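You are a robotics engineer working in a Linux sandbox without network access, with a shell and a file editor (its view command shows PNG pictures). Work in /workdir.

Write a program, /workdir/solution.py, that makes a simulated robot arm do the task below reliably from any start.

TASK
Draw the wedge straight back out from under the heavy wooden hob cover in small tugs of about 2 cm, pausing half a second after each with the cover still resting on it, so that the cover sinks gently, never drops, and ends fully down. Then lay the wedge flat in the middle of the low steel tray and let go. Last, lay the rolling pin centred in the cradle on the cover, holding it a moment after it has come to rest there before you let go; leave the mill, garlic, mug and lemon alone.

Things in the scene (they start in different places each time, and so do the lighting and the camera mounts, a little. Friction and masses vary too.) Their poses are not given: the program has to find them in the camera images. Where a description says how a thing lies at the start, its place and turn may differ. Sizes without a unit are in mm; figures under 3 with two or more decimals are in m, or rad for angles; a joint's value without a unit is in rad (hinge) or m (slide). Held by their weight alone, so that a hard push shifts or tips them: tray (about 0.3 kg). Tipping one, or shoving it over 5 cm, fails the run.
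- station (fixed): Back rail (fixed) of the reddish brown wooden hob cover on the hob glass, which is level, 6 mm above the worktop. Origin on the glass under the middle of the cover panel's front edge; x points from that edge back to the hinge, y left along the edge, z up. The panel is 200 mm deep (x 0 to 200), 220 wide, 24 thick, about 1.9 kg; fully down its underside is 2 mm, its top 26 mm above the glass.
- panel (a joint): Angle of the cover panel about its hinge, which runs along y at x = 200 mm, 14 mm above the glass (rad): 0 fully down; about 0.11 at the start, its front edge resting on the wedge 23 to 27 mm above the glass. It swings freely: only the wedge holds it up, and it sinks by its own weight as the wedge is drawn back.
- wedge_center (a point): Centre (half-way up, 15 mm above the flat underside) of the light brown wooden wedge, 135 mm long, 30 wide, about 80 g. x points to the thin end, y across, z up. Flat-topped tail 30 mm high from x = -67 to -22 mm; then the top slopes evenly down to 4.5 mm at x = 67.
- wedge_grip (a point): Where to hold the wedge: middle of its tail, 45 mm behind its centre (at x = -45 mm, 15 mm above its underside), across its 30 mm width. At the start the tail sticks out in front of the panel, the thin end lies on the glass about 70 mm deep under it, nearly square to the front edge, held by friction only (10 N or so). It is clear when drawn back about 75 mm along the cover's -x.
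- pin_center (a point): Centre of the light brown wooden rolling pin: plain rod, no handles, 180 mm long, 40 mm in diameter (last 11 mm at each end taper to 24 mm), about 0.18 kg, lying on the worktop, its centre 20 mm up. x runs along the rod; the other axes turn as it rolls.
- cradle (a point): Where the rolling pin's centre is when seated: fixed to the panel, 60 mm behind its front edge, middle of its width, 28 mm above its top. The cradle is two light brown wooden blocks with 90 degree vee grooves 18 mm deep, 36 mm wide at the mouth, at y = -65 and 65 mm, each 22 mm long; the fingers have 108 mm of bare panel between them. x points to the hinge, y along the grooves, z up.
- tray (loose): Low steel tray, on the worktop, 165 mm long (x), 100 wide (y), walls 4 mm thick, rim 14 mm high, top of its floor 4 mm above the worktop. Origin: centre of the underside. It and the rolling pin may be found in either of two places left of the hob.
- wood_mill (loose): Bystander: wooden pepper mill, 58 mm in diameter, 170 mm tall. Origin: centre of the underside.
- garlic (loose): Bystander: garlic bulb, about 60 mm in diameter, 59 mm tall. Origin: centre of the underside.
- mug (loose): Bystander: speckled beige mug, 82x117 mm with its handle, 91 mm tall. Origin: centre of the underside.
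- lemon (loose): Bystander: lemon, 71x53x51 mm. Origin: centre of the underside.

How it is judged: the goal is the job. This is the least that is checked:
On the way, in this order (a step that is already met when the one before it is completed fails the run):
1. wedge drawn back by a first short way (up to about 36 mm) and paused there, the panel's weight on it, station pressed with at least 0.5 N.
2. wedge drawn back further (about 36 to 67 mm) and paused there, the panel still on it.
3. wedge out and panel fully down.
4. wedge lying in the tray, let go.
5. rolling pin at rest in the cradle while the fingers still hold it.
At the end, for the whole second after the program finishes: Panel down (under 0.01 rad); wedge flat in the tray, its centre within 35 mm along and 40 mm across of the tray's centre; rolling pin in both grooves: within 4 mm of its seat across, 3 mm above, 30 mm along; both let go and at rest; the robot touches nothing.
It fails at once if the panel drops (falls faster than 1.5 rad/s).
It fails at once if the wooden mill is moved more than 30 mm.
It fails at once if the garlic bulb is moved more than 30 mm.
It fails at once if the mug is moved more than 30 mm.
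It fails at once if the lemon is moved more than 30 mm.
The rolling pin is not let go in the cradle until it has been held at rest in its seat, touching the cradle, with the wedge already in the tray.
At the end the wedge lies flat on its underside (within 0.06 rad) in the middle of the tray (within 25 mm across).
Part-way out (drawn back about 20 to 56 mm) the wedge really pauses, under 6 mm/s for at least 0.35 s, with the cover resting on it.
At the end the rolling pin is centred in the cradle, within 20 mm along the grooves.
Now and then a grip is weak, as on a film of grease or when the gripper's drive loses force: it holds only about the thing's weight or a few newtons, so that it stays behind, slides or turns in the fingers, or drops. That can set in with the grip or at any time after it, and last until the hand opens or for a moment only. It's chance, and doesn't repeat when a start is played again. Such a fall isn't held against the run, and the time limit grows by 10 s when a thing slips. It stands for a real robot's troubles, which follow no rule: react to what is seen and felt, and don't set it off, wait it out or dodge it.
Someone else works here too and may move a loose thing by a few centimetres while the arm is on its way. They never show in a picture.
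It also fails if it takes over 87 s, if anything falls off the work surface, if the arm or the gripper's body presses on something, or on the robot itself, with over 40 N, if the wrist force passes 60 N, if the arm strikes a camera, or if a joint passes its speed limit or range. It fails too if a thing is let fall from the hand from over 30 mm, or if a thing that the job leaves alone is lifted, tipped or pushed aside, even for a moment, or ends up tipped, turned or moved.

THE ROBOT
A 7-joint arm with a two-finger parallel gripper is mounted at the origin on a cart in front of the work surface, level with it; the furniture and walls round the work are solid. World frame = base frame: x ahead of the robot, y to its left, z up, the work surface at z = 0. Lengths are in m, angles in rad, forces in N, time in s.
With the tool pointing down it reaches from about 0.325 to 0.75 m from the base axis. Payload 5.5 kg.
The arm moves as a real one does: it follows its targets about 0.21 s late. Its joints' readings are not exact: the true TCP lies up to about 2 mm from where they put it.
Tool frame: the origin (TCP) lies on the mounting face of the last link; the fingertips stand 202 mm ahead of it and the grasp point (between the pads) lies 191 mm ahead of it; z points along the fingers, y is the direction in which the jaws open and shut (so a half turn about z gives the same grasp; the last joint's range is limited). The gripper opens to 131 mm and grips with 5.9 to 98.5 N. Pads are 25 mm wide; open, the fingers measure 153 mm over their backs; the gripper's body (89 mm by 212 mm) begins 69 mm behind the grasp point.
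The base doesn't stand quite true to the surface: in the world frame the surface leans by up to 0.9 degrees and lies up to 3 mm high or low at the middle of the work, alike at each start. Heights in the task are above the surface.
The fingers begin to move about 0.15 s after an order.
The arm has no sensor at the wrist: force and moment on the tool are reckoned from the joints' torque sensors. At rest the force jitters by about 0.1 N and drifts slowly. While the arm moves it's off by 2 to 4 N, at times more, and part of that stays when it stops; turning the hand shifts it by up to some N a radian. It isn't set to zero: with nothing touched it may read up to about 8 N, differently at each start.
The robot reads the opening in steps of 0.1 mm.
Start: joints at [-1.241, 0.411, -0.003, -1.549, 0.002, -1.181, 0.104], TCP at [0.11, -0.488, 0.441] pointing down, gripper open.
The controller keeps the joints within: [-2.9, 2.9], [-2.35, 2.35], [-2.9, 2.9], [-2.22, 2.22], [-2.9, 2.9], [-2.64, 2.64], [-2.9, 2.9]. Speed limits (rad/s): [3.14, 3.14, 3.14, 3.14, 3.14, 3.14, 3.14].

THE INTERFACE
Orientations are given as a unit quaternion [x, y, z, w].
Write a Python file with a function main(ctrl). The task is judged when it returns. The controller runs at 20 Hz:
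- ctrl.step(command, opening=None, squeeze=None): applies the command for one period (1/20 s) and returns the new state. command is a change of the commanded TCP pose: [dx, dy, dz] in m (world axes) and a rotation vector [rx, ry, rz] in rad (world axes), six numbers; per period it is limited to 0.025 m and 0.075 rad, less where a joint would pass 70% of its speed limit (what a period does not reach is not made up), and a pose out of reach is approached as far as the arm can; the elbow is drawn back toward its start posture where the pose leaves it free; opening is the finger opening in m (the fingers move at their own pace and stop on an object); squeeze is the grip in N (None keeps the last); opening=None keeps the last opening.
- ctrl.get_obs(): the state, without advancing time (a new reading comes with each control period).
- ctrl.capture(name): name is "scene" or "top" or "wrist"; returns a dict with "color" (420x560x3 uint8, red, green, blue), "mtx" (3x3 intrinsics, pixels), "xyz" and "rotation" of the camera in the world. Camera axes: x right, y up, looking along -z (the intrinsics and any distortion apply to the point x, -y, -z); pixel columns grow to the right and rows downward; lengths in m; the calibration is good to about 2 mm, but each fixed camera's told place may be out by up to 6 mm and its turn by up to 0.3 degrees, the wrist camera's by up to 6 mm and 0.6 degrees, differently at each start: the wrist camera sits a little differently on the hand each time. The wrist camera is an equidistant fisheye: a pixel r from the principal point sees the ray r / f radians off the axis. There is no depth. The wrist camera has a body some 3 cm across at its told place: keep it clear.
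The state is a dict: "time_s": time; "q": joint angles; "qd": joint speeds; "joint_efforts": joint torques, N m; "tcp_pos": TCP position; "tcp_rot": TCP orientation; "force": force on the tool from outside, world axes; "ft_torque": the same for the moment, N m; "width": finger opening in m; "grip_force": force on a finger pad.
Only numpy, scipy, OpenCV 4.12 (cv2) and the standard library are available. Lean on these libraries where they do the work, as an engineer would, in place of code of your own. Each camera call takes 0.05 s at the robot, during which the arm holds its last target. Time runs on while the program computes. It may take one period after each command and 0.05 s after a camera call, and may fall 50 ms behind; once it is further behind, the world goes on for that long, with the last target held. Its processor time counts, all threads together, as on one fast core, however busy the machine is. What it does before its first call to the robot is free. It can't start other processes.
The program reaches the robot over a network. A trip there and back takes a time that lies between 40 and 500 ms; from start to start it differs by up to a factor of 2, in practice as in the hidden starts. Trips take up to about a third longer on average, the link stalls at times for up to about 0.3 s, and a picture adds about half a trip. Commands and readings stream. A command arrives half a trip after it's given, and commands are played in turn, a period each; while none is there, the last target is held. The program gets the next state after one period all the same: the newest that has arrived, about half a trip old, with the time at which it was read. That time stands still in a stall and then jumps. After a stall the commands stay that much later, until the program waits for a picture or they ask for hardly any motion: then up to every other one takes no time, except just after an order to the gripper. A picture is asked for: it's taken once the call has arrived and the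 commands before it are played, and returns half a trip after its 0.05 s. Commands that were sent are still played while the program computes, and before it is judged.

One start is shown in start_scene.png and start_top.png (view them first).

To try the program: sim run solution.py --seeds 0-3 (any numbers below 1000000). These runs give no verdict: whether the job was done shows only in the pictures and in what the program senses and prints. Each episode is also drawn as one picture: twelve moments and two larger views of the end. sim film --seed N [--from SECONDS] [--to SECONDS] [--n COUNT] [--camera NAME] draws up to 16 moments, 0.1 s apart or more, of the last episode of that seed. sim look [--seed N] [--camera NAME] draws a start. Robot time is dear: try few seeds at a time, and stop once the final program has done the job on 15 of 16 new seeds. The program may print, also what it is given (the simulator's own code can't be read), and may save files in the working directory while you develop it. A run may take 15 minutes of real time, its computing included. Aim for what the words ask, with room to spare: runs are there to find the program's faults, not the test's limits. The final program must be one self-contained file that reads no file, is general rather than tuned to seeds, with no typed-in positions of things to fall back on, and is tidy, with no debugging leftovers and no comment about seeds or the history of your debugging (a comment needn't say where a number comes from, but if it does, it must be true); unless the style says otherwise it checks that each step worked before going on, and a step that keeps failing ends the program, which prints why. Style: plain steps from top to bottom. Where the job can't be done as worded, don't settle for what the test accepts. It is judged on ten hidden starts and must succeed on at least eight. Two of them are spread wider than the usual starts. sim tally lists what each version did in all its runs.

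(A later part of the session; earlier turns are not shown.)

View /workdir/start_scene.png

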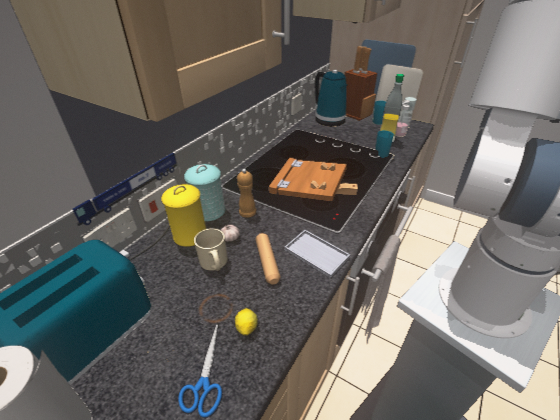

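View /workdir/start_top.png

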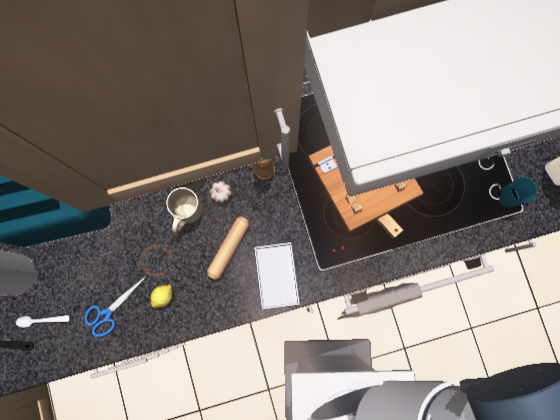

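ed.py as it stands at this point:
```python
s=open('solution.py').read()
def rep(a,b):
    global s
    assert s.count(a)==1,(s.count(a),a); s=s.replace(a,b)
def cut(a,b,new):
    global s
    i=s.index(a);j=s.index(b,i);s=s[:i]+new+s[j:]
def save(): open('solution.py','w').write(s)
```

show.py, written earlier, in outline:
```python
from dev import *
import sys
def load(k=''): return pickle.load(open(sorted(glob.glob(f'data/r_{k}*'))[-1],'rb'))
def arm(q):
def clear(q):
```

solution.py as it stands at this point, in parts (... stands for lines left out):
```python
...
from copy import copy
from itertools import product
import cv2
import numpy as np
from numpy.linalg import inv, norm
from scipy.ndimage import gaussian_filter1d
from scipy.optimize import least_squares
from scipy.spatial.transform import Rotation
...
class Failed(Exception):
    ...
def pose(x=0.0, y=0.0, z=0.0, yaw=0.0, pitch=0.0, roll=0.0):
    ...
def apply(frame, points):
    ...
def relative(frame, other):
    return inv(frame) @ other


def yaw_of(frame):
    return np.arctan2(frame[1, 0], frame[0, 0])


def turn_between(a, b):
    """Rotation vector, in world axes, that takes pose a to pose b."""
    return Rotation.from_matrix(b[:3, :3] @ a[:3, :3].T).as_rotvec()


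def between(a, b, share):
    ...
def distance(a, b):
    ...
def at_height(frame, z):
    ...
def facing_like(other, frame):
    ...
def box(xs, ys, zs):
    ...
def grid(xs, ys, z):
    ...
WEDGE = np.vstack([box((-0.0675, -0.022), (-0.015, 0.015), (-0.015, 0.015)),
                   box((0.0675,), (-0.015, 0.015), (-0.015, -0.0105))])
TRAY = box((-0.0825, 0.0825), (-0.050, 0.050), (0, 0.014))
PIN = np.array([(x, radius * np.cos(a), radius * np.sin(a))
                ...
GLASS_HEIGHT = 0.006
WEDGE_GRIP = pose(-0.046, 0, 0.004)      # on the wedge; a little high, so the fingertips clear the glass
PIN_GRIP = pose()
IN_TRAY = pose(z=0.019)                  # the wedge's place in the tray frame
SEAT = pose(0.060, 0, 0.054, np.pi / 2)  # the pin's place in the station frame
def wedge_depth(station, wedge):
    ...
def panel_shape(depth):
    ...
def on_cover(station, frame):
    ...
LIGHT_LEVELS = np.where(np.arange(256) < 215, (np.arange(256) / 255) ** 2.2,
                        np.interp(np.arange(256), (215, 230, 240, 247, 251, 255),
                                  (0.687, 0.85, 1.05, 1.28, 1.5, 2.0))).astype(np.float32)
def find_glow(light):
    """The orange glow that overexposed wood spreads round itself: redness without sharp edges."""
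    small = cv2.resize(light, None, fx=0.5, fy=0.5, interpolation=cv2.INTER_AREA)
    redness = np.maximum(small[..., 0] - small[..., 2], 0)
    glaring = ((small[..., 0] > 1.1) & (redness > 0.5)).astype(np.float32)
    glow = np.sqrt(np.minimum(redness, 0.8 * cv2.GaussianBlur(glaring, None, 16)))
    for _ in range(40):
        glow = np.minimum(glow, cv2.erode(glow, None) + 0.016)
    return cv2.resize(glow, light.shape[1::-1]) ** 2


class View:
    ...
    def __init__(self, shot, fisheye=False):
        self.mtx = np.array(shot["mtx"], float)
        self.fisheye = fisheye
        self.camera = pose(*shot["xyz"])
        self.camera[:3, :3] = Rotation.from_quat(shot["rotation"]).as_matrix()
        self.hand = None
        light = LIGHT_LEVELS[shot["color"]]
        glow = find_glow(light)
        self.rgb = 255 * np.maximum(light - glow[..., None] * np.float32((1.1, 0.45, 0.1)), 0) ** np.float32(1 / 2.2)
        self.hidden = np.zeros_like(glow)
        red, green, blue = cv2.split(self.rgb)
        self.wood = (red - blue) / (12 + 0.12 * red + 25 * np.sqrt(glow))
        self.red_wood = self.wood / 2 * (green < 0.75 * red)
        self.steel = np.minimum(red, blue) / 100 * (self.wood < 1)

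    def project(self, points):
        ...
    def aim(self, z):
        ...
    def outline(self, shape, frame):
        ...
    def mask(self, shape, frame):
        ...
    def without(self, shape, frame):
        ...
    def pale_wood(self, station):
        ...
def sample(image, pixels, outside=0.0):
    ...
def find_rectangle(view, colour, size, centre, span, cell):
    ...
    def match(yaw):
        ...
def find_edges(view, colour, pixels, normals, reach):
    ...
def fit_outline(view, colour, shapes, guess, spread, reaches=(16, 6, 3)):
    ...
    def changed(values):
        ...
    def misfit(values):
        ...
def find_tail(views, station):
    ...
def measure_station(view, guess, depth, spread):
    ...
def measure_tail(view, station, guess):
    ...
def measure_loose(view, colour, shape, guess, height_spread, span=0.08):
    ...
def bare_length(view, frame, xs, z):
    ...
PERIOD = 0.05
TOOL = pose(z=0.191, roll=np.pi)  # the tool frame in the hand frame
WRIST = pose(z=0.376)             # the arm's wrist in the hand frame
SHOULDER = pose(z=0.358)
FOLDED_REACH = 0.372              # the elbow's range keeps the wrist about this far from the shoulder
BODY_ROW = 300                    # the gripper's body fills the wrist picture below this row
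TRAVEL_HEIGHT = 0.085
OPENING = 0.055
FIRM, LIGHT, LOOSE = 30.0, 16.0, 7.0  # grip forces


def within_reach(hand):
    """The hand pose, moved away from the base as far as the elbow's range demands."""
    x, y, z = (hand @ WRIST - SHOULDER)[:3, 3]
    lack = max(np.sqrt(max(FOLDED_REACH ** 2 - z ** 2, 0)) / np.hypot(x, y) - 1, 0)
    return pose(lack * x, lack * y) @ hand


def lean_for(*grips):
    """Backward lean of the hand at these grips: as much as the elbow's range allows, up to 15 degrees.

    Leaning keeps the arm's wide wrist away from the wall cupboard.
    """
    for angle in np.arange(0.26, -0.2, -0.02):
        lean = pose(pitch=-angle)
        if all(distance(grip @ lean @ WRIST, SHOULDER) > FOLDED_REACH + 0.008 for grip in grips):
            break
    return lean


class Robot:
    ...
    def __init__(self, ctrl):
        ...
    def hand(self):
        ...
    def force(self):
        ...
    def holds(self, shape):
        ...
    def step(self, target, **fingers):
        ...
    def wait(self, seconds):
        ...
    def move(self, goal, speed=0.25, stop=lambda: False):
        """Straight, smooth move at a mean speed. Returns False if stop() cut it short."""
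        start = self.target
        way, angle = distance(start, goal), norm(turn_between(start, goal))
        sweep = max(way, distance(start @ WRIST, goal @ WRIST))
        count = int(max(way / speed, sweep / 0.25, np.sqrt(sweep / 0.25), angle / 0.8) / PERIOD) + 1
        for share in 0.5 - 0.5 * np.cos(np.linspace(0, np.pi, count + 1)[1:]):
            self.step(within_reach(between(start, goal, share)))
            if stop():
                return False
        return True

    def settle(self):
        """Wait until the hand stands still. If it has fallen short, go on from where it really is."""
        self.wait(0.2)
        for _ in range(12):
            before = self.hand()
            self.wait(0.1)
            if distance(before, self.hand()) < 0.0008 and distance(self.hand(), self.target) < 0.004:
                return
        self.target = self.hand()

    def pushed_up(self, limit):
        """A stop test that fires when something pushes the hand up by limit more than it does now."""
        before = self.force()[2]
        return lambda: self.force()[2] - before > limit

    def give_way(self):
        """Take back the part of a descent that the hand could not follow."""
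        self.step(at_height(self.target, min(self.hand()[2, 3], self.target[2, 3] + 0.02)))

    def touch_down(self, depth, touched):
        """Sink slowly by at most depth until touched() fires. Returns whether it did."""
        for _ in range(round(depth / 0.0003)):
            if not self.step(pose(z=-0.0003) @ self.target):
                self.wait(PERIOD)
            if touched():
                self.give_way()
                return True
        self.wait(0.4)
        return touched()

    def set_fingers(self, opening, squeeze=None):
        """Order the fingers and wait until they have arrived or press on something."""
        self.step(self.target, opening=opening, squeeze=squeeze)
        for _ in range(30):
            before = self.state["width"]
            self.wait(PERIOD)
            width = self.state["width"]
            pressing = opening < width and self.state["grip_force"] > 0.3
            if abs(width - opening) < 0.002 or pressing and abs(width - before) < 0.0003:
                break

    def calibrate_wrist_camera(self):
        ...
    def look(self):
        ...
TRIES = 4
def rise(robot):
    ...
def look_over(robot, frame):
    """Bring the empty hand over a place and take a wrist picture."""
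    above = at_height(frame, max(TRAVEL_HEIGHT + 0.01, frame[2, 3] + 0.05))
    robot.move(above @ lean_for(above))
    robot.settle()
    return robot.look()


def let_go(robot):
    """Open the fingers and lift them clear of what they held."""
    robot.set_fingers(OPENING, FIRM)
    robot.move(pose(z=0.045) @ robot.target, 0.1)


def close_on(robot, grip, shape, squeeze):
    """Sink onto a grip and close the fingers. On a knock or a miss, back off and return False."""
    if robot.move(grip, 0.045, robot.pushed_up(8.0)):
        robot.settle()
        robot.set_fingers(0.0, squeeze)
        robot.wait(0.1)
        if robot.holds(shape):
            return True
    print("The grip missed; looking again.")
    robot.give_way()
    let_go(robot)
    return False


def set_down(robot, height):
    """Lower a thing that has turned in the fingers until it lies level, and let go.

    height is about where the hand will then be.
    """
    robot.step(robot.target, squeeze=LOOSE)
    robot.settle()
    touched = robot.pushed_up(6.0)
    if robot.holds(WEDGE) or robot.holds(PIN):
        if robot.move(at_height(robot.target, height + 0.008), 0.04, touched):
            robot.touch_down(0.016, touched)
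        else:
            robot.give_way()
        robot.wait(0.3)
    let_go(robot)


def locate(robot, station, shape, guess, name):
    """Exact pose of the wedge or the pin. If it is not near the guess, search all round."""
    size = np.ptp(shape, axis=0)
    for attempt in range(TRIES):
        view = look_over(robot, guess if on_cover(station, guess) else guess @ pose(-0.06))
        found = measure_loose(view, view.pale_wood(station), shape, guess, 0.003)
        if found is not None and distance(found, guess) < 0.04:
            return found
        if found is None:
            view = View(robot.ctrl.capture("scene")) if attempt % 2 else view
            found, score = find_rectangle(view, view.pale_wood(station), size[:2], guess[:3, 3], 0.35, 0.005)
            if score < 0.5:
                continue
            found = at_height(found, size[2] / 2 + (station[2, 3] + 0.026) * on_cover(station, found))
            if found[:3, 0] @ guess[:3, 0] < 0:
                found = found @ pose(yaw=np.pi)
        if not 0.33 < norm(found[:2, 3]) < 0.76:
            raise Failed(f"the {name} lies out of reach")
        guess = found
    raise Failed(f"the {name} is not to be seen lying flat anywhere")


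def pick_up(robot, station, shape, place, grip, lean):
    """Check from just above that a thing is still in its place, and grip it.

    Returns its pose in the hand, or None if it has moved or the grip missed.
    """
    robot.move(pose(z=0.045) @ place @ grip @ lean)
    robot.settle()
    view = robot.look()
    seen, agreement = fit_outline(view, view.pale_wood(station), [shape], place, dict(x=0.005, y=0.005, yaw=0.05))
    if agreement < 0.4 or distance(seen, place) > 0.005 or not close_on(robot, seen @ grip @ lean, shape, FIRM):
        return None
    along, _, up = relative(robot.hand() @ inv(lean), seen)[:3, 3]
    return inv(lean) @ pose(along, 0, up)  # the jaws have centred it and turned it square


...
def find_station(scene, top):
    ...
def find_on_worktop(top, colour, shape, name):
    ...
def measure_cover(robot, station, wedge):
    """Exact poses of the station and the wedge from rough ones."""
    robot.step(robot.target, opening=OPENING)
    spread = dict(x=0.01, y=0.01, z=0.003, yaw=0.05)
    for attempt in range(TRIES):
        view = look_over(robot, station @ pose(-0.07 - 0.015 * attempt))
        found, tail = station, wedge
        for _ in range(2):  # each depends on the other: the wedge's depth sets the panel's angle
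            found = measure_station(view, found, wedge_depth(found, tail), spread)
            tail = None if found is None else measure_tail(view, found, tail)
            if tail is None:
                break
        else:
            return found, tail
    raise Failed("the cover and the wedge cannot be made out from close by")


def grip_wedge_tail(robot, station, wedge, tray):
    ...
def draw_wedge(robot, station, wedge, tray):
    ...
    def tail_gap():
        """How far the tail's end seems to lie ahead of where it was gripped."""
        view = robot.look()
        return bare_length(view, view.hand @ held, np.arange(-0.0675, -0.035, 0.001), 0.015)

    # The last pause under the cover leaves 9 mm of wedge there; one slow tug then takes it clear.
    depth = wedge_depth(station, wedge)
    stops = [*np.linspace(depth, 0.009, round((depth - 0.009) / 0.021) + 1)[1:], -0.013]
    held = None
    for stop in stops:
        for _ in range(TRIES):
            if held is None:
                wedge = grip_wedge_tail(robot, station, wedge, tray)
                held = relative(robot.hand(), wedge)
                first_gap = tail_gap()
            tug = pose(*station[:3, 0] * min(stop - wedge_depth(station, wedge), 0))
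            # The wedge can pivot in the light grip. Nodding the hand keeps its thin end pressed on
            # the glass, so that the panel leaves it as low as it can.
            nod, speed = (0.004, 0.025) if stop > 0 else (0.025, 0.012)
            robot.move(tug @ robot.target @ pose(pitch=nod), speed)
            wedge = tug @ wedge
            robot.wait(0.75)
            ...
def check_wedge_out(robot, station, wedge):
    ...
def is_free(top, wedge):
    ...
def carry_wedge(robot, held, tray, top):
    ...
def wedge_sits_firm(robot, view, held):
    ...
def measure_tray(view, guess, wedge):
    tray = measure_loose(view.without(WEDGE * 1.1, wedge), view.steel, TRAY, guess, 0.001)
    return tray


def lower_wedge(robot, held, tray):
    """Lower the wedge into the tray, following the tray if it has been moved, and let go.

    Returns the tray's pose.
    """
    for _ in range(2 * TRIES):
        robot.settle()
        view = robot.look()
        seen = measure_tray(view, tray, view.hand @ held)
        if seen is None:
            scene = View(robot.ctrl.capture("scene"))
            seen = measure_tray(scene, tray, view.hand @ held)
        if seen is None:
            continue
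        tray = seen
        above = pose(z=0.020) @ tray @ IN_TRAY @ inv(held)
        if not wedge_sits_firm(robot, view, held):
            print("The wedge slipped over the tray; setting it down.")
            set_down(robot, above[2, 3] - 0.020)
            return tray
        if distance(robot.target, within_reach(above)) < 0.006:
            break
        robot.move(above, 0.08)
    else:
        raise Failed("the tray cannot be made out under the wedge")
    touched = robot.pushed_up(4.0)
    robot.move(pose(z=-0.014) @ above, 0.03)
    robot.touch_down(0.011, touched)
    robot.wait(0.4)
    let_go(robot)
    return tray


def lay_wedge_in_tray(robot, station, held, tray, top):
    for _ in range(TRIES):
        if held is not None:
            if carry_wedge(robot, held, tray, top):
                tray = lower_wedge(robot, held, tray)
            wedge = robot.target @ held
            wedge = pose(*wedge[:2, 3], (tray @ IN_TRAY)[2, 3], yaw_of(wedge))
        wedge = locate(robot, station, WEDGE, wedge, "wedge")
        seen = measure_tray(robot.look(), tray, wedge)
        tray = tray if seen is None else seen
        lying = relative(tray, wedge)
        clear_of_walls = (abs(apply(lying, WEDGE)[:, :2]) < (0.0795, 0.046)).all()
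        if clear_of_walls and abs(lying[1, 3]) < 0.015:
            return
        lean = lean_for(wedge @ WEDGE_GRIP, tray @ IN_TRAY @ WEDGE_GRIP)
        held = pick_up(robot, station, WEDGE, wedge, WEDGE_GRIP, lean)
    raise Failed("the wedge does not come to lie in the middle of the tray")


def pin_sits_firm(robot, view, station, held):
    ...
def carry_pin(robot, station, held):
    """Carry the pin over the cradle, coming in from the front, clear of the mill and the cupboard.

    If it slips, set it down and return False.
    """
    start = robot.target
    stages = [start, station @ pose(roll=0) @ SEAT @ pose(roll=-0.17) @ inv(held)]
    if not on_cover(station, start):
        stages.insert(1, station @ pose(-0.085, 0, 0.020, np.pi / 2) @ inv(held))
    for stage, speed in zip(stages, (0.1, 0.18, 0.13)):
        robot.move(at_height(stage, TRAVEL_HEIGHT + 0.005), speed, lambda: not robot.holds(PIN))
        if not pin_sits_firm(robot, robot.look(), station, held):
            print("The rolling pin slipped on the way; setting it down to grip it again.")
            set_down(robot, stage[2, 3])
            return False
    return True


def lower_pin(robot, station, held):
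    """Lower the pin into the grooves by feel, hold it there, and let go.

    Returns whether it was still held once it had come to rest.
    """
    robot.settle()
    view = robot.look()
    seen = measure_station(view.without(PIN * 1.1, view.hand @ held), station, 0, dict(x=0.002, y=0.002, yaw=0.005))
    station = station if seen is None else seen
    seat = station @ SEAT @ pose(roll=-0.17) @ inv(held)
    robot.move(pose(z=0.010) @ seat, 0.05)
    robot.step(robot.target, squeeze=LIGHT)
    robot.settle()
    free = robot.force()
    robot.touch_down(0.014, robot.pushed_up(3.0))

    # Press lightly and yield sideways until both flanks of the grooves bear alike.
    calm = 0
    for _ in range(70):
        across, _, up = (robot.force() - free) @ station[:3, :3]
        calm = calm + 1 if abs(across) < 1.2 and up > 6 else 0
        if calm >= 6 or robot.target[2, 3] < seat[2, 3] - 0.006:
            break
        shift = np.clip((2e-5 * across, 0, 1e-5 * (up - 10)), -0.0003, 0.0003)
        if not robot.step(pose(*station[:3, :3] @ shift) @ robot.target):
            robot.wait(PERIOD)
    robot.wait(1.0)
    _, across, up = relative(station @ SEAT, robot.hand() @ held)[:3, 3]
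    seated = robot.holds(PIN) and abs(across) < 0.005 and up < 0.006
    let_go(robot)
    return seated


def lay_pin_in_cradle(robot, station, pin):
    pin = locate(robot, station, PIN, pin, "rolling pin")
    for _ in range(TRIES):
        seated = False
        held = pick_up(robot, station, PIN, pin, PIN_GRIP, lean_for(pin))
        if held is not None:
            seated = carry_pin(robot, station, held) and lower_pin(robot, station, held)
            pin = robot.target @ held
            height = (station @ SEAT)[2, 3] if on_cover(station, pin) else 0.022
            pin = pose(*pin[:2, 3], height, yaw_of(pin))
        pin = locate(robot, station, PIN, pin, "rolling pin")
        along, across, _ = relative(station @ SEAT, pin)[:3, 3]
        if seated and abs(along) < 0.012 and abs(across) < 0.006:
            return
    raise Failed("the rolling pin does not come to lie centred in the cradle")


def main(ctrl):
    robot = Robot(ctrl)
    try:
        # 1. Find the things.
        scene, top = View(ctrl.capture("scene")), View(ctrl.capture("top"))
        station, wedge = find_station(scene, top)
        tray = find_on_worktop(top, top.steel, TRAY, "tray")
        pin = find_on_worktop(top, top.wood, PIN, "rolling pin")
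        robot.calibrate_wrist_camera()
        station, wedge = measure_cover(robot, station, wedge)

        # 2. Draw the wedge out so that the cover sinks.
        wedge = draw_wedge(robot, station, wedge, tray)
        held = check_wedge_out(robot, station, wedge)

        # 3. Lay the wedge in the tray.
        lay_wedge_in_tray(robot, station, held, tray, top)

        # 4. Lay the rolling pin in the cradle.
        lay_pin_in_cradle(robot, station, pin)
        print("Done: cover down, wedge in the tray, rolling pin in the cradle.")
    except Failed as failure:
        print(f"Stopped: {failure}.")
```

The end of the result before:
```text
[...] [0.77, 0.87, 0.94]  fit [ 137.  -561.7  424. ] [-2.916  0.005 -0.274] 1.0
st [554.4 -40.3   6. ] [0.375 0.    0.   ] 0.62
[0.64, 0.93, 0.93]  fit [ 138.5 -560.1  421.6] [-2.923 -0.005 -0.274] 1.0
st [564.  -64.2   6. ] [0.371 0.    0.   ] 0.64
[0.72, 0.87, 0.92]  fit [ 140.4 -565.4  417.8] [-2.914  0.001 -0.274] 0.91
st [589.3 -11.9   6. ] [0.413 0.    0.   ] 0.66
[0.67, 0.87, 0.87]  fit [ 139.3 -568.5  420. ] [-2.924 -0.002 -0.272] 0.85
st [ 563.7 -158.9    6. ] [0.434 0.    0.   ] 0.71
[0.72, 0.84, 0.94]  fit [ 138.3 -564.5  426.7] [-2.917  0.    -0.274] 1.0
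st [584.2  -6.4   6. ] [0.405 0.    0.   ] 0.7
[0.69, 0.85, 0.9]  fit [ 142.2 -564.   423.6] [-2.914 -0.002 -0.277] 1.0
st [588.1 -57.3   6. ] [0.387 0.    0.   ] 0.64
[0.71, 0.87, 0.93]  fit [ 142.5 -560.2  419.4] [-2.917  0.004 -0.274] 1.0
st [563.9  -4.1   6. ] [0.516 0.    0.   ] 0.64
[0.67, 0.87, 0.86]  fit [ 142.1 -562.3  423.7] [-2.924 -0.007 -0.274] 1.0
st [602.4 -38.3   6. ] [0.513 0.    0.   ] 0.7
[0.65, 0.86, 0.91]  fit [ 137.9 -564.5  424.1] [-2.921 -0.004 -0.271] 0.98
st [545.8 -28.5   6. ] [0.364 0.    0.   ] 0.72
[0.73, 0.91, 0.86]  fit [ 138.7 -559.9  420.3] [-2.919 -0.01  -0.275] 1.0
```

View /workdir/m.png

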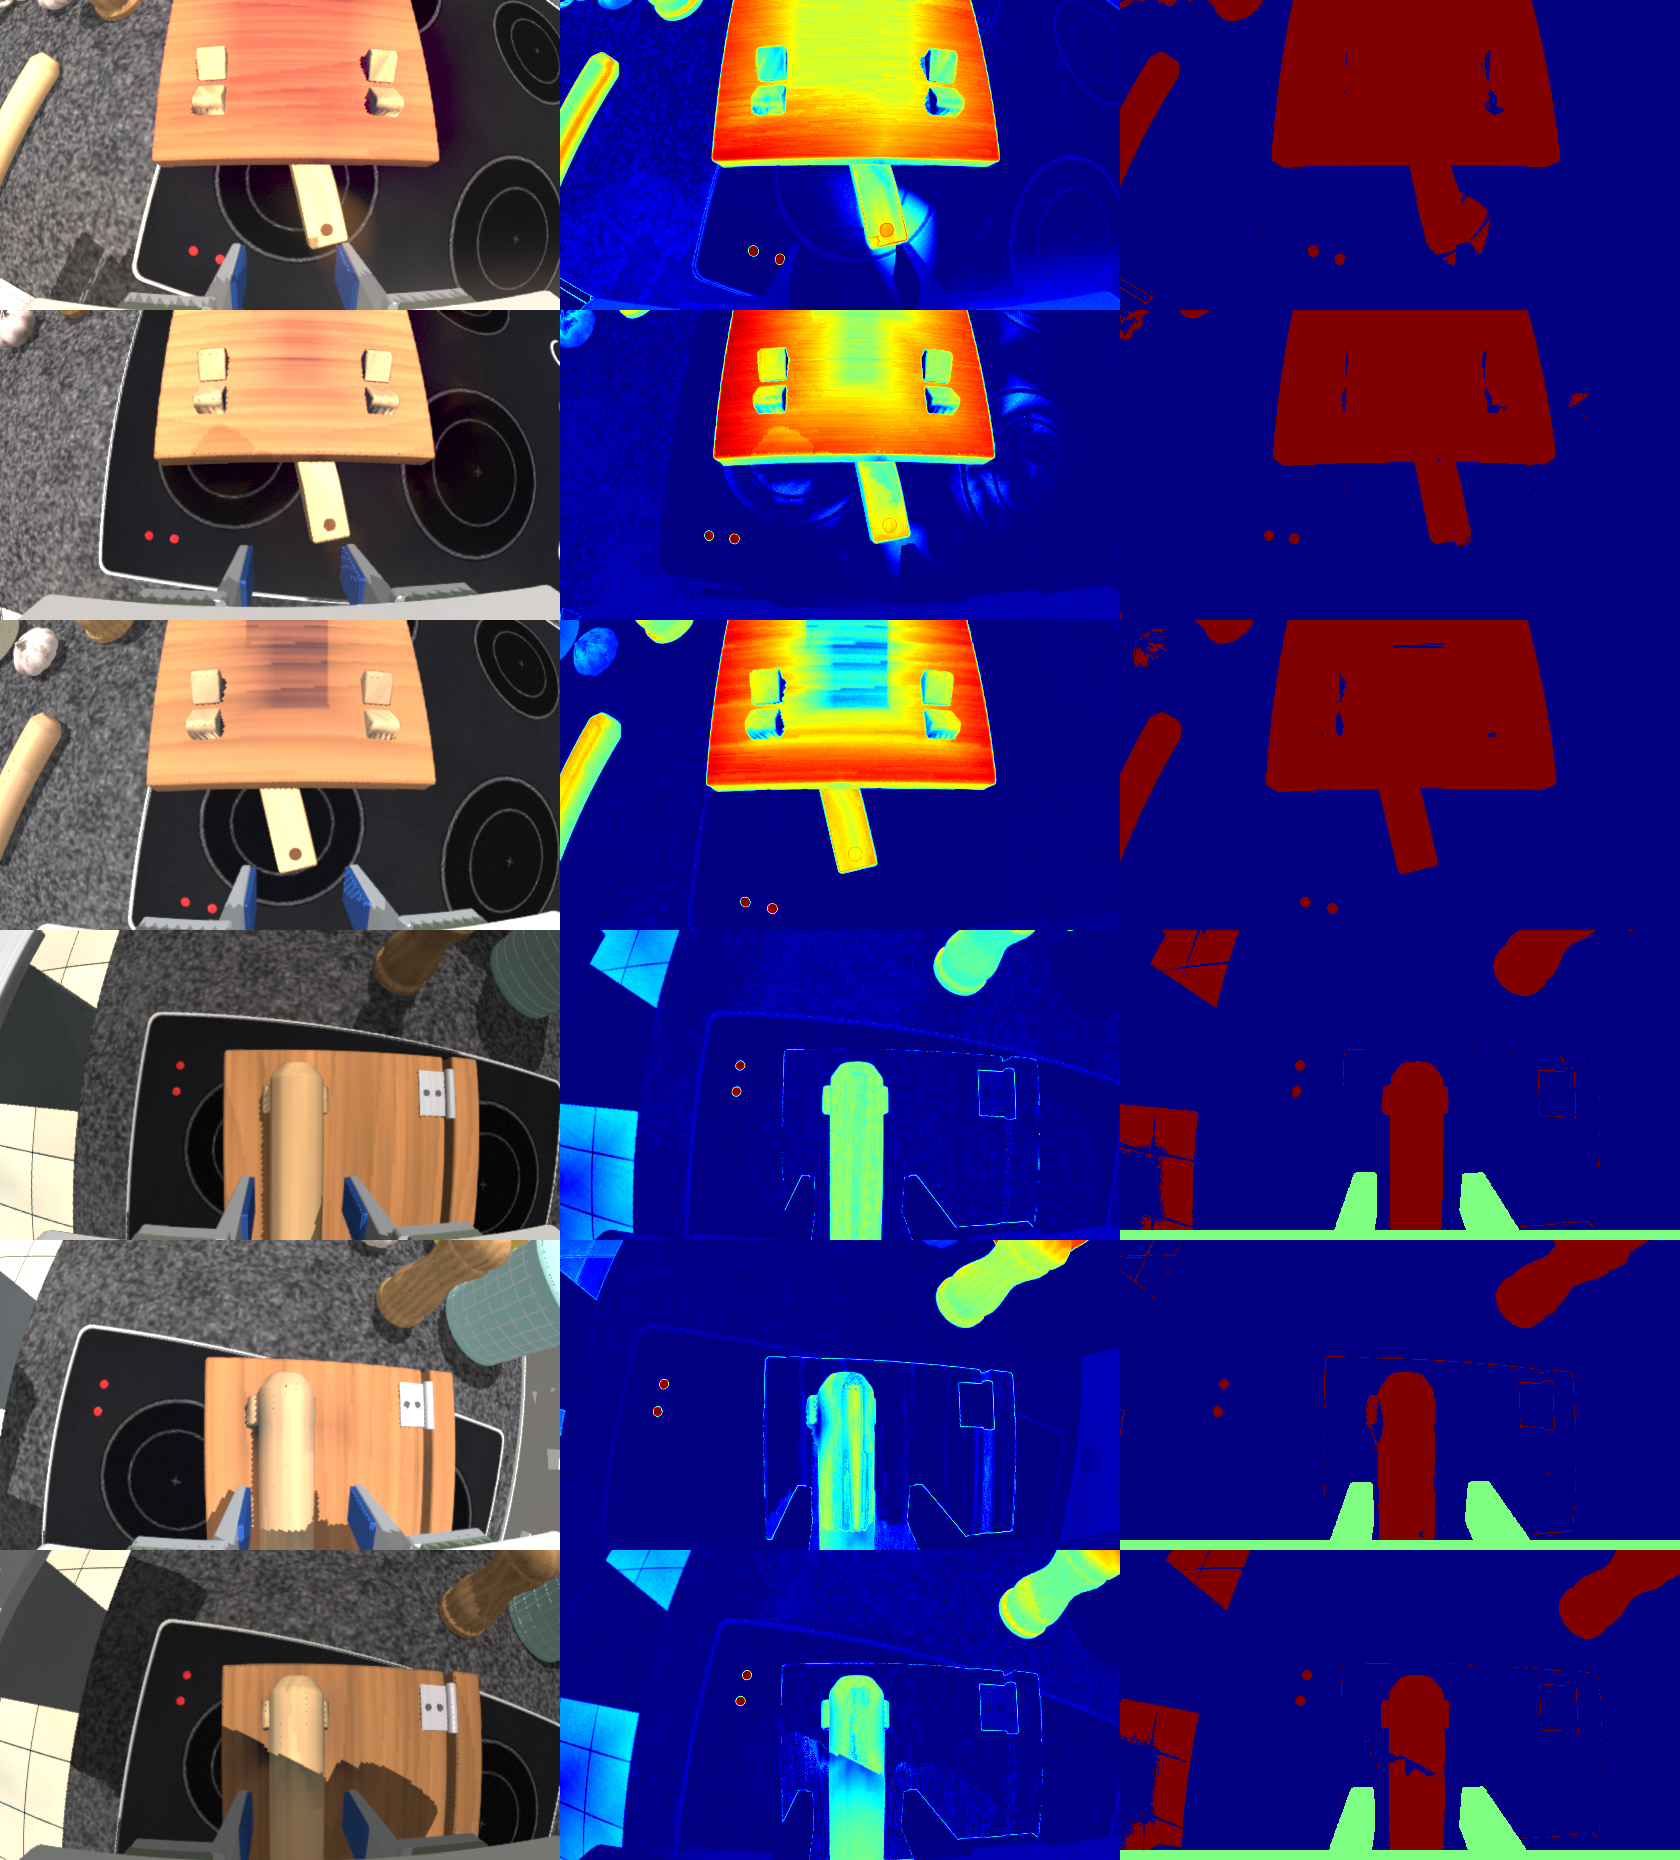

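```bash
cd /workdir; python3 - <<'E'
from ed import *
cut("    small = cv2.resize(light","    return cv2.resize(glow",'''    red, green, blue = cv2.split(cv2.resize(light, None, fx=0.5, fy=0.5, interpolation=cv2.INTER_AREA))
    glaring = ((red > 1.1) & (red - blue > 0.5)).astype(np.float32)
    most = np.minimum(0.8 * cv2.GaussianBlur(glaring, None, 16), 0.26)
    pads = cv2.dilate((blue - green > 0.015).astype(np.uint8), None) > 0  # their blue cancels the glow's red
    glow = np.sqrt(np.where(pads, most, np.clip(red - blue, 0, most)))
    for _ in range(32):
        glow = np.minimum(glow, cv2.erode(glow, None) + 0.016)
''')
cut("        self.rgb = 255 *","        self.wood =",'''        self.rgb = 255 * light ** (1 / 2.2)
        self.hidden = np.zeros_like(glow)
        clean = np.maximum(light - glow[..., None] * np.float32((1.1, 0.45, 0.1)), 0)
        red, green, blue = cv2.split(255 * clean ** (1 / 2.2))
''')
rep("-0.07 - 0.015 * attempt","-0.085 - 0.015 * attempt")
cut("def within_reach","def lean_for",'''def within_reach(hand, margin=0.0):
    """The hand pose, moved away from the base as far as the elbow's range demands."""
    x, y, z = (hand @ WRIST - SHOULDER)[:3, 3]
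    lack = max(np.sqrt(max((FOLDED_REACH + margin) ** 2 - z ** 2, 0)) / np.hypot(x, y) - 1, 0)
    return pose(lack * x, lack * y) @ hand


''')
rep('''def turn_between''','''def bearing_of(frame):
    return np.arctan2(frame[1, 3], frame[0, 3])


def turn_between''')
cut("        way, angle = distance","            if stop():",'''        way, turn = distance(start, goal), turn_between(start, goal)
        sweep = max(way, distance(start @ WRIST, goal @ WRIST))
        twist = abs(turn[2] - bearing_of(goal @ WRIST) + bearing_of(start @ WRIST))  # of the last joint
        duration = max(way / speed, sweep / 0.25, np.sqrt(sweep / 0.25), twist / 0.85)
        for share in 0.5 - 0.5 * np.cos(np.linspace(0, np.pi, int(duration / PERIOD) + 2)[1:]):
            # The elbow lags in a long swing and then needs more room.
            self.step(within_reach(between(start, goal, share), 0.07 * way * np.sin(np.pi * share)))
''')
cut("    def settle(self)","    def pushed_up",'''    def settle(self):
        """Wait until the hand has all but stopped. If it has fallen short, go on from where it really is."""
        self.wait(0.2)
        for count in range(15):
            before = self.hand()
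            self.wait(0.1)
            if distance(before, self.hand()) < 0.0008:
                if distance(self.hand(), self.target) < 0.004:
                    return
                if count > 5:
                    break
        self.target = self.hand()

    def pause(self, seconds):
        """Hold the target until the hand has been seen to stand still for this long."""
        self.wait(0.2)
        since = self.state["time_s"]
        for _ in range(40):
            before = self.hand()
            self.wait(0.1)
            if distance(before, self.hand()) > 0.00035:
                since = self.state["time_s"]
            elif self.state["time_s"] - since > seconds - PERIOD / 2:
                return
        raise Failed("the hand does not come to rest")

''')
cut("    def touch_down","    def set_fingers",'''    def touch_down(self, lowest, free, press, across=np.zeros(3)):
        """Sink slowly, at most to the lowest height, until something bears the hand with the given force.

        free is the force reading with nothing touched. Along the direction across, the hand yields
        until nothing pushes it either way.
        """
        def creep(shift):
            if not self.step(pose(*np.clip(shift, -0.0015, 0.0015)) @ self.target):
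                self.wait(PERIOD)

        up = np.array([0.0, 0.0, 1.0])
        while (self.force() - free) @ up < 3 and self.target[2, 3] > lowest:
            creep(-0.0003 * up)
        creep(0.0015 * up)  # the target has run this far ahead of the hand
        calm = 0
        for _ in range(70):
            excess, aside = (self.force() - free) @ up - press, (self.force() - free) @ across
            calm = calm + 1 if abs(aside) < 1.2 and abs(excess) < 3.5 else 0
            if calm >= 6 or self.target[2, 3] < lowest:
                break
            creep(1e-5 * excess * up + 2e-5 * aside * across)

''')
cut("    touched = robot.pushed_up(6.0)","def pick_up",'''    free = robot.force()
    if robot.holds(WEDGE) or robot.holds(PIN):
        if robot.move(at_height(robot.target, height + 0.012), 0.04, robot.pushed_up(6.0)):
            robot.touch_down(height - 0.008, free, 6.0)
        else:
            robot.give_way()
    let_go(robot)


def find_fallen(robot, first_scene, station, shape, guess):
    """Rough pose of a wooden thing that lies where the scene camera saw no such wood at first, or None."""
    scene, size = View(robot.ctrl.capture("scene")), np.ptp(shape, axis=0)
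    new_wood = scene.pale_wood(station) * (norm(scene.rgb - first_scene.rgb, axis=2) > 25)
    new_wood *= first_scene.pale_wood(station) < 1
    found, score = find_rectangle(scene, new_wood, size[:2], np.r_[guess[:2, 3], size[2] / 2], 0.35, 0.005)
    if on_cover(station, found):
        centre = np.r_[found[:2, 3], station[2, 3] + 0.026 + size[2] / 2]
        found, score = find_rectangle(scene, new_wood, size[:2], centre, 0.1, 0.005)
    return facing_like(guess, found) if score > 0.4 else None


def locate(robot, first_scene, station, shape, guess, name):
    """Exact pose of the wedge or the pin. If it is not near the guess, search all round."""
    for attempt in range(TRIES + 1):
        if not 0.33 < norm(guess[:2, 3]) < 0.76:
            raise Failed(f"the {name} lies out of reach")
        if shape is PIN and np.cos(yaw_of(guess) - bearing_of(guess)) < -0.85:
            guess = guess @ pose(yaw=np.pi)  # the last joint's range
        view = look_over(robot, guess @ pose(-0.01 * attempt - (0 if on_cover(station, guess) else 0.06)))
        found = measure_loose(view, view.pale_wood(station), shape, guess, 0.002)
        if found is not None and distance(found, guess) < 0.05:
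            return found
        if found is None:
            found = find_fallen(robot, first_scene, station, shape, guess)
        guess = guess if found is None else found
    raise Failed(f"the {name} is not to be seen lying flat anywhere")


''')
rep("    new_wood = scene.pale_wood(station) * (norm(scene.rgb - first_scene.rgb, axis=2) > 25)\n    new_wood *= first_scene.pale_wood(station) < 1\n","    new_wood = scene.pale_wood(station) * (first_scene.pale_wood(station) < 1)\n")
rep('''                first_gap = tail_gap()
''','''                first_gap = tail_gap()
                robot.step(pose(z=0.001) @ robot.target)  # so that the tail does not grind on the glass
''')
rep("robot.wait(0.75)","robot.pause(0.5)")
cut("    touched = robot.pushed_up(4.0)","    let_go(robot)",'''    free = robot.force()
    robot.move(pose(z=-0.014) @ above, 0.03)
    robot.touch_down(above[2, 3] - 0.027, free, 6.0)
''')
rep('''    tray = measure_loose(view.without(WEDGE * 1.1, wedge), view.steel, TRAY, guess, 0.001)
    return tray
''','''    return measure_loose(view.without(WEDGE * 1.1, wedge), view.steel, TRAY, guess, 0.001)
''')
rep("station @ pose(roll=0) @ SEAT","station @ SEAT")
cut("    free = robot.force()\n    robot.touch_down(0.014","    _, across, up = relative(station @ SEAT, robot",'''    robot.touch_down(seat[2, 3] - 0.006, robot.force(), 10.0, across=station[:3, 0])
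    robot.pause(0.8)
''')
rep("def lay_wedge_in_tray(robot, station, held, tray, top)","def lay_wedge_in_tray(robot, scene, top, station, held, tray)")
rep("        lay_wedge_in_tray(robot, station, held, tray, top)","        lay_wedge_in_tray(robot, scene, top, station, held, tray)")
import ed
ed.s=ed.s.replace("locate(robot, station,","locate(robot, scene, station,").replace("lay_pin_in_cradle(robot, station","lay_pin_in_cradle(robot, scene, station")
save()
E
cat > go.sh <<'E'
cat solution.py tail.py $2 > try.py; sim run try.py --seeds $1 | grep -v "drawn\|printed" | sed 's/(forces smoothed.*limit)//' | tee last.txt
python3 - <<'P'
from show import *
import re
for sd,k in re.findall(r'seed (\d+):.*?log ([\d.]+)',open('last.txt').read(),re.S):
    L=load(k);print(sd,k,end=' ');summary(L)
    ev=L['ev'];print('   bare',[round(float(e.split()[-1])*1e3) for e in ev if 'bare' in e],'lowfits',[(e.split()[1],e.split()[-1]) for e in ev if 'fit_out' in e and float(e.split()[-1])<.8 and ' c1 ' not in e],[e for e in ev if 'dF' in e])
P
E
bash go.sh 1-6
```

```text
seed 1: ran (51.28 s, 0.67 s of it while the program computed)
  peaks : {'wrist_N': 31.46, 'joint_speed': 0.49}
    49.7 Done: cover down, wedge in the tray, rolling pin in the cradle.
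    log 19579.667
seed 2: ran (52.83 s, 0.65 s of it while the program computed)
  peaks : {'wrist_N': 38.44, 'joint_speed': 0.47}; upsets: ['tray was moved 19 mm at 20.0 s']
    51.3 Done: cover down, wedge in the tray, rolling pin in the cradle.
    log 19583.982
seed 3: ran (48.48 s, 0.65 s of it while the program computed)
  peaks : {'wrist_N': 28.13, 'joint_speed': 0.58}; upsets: ['tray was moved 25 mm at 18.2 s']
    46.9 Done: cover down, wedge in the tray, rolling pin in the cradle.
    log 19575.519
seed 4: ran (52.63 s, 0.66 s of it while the program computed)
  peaks : {'wrist_N': 26.94, 'joint_speed': 0.48}
    51.0 Done: cover down, wedge in the tray, rolling pin in the cradle.
    log 19579.201
seed 5: ran (52.23 s, 0.75 s of it while the program computed)
  peaks : {'wrist_N': 28.53, 'joint_speed': 0.41}
    50.6 Done: cover down, wedge in the tray, rolling pin in the cradle.
    log 19619.500
seed 6: ran (54.92 s, 0.68 s of it while the program computed)
  peaks : {'wrist_N': 11.87, 'joint_speed': 0.53}
    53.3 Done: cover down, wedge in the tray, rolling pin in the cradle.
    log 19624.327
6 run
1 19579.667 clear 0.053 at 49.7 qmin [-1.24  0.21 -0.54 -2.14 -0.13 -1.29 -2.24] qmax [ 1.52  0.88  0.54 -1.14  0.43 -0.32  1.41]
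   bare [0, 1, 1, 1, 1, 0, 0, 0, 0, 1, 0, 0, 1, 1, 1] lowfits [] ['48.32 dF [-0.8315 -0.3575  7.2125]']
2 19583.982 clear 0.068 at 41.1167 qmin [-1.24  0.21 -0.4  -2.16 -0.14 -1.21 -2.2 ] qmax [ 1.09  0.8   0.34 -1.25  0.35 -0.34  0.91]
   bare [0, 0, 0, 0, 0, 0, 0, 0, 0, 0, 1, 1, 1] lowfits [] ['49.88 dF [2.5972 1.7803 5.8278]']
3 19575.519 clear 0.093 at 46.875 qmin [-1.24  0.22 -0.54 -2.18 -0.17 -1.25 -2.27] qmax [ 1.47  0.88  0.47 -1.22  0.44 -0.3   1.27]
   bare [0, 0, 0, 0, 0, 0, 0, 0, 1, 1, 1, 1, 1] lowfits [('c17', '0.000')] ['45.45 dF [-1.2927  1.7868  7.6644]']
4 19579.201 clear 0.098 at 40.7 qmin [-1.24  0.23 -0.46 -2.14 -0.16 -1.27 -2.2 ] qmax [ 1.35  0.91  0.4  -1.14  0.39 -0.16  1.3 ]
   bare [1, 1, 1, 1, 1, 0, 0, 1, 1, 1, 1, 1, 1, 1, 2] lowfits [] ['49.62 dF [-2.0035  2.4897  8.9721]']
5 19619.500 clear 0.06 at 50.2583 qmin [-1.24  0.21 -0.51 -2.14 -0.12 -1.29 -2.06] qmax [ 1.49  0.88  0.36 -1.09  0.39 -0.25  1.38]
   bare [2, 2, 2, 2, 2, 0, 0, 0, 2, 2, 2, 0, 2, 2, 2] lowfits [('c31', '0.444')] ['49.14 dF [-1.7536  1.9377  8.1764]']
6 19624.327 clear 0.127 at 20.4083 qmin [-1.24  0.3  -0.58 -2.18 -0.13 -1.34 -2.35] qmax [ 1.49  0.89  0.48 -1.08  0.44 -0.2   1.55]
   bare [0, 0, 0, 0, 0, 0, 0, 0, 1, 1, 1, 1, 1, 1, 1] lowfits [('c27', '0.771')] ['51.90 dF [-1.431   2.4434  7.4923]']
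```

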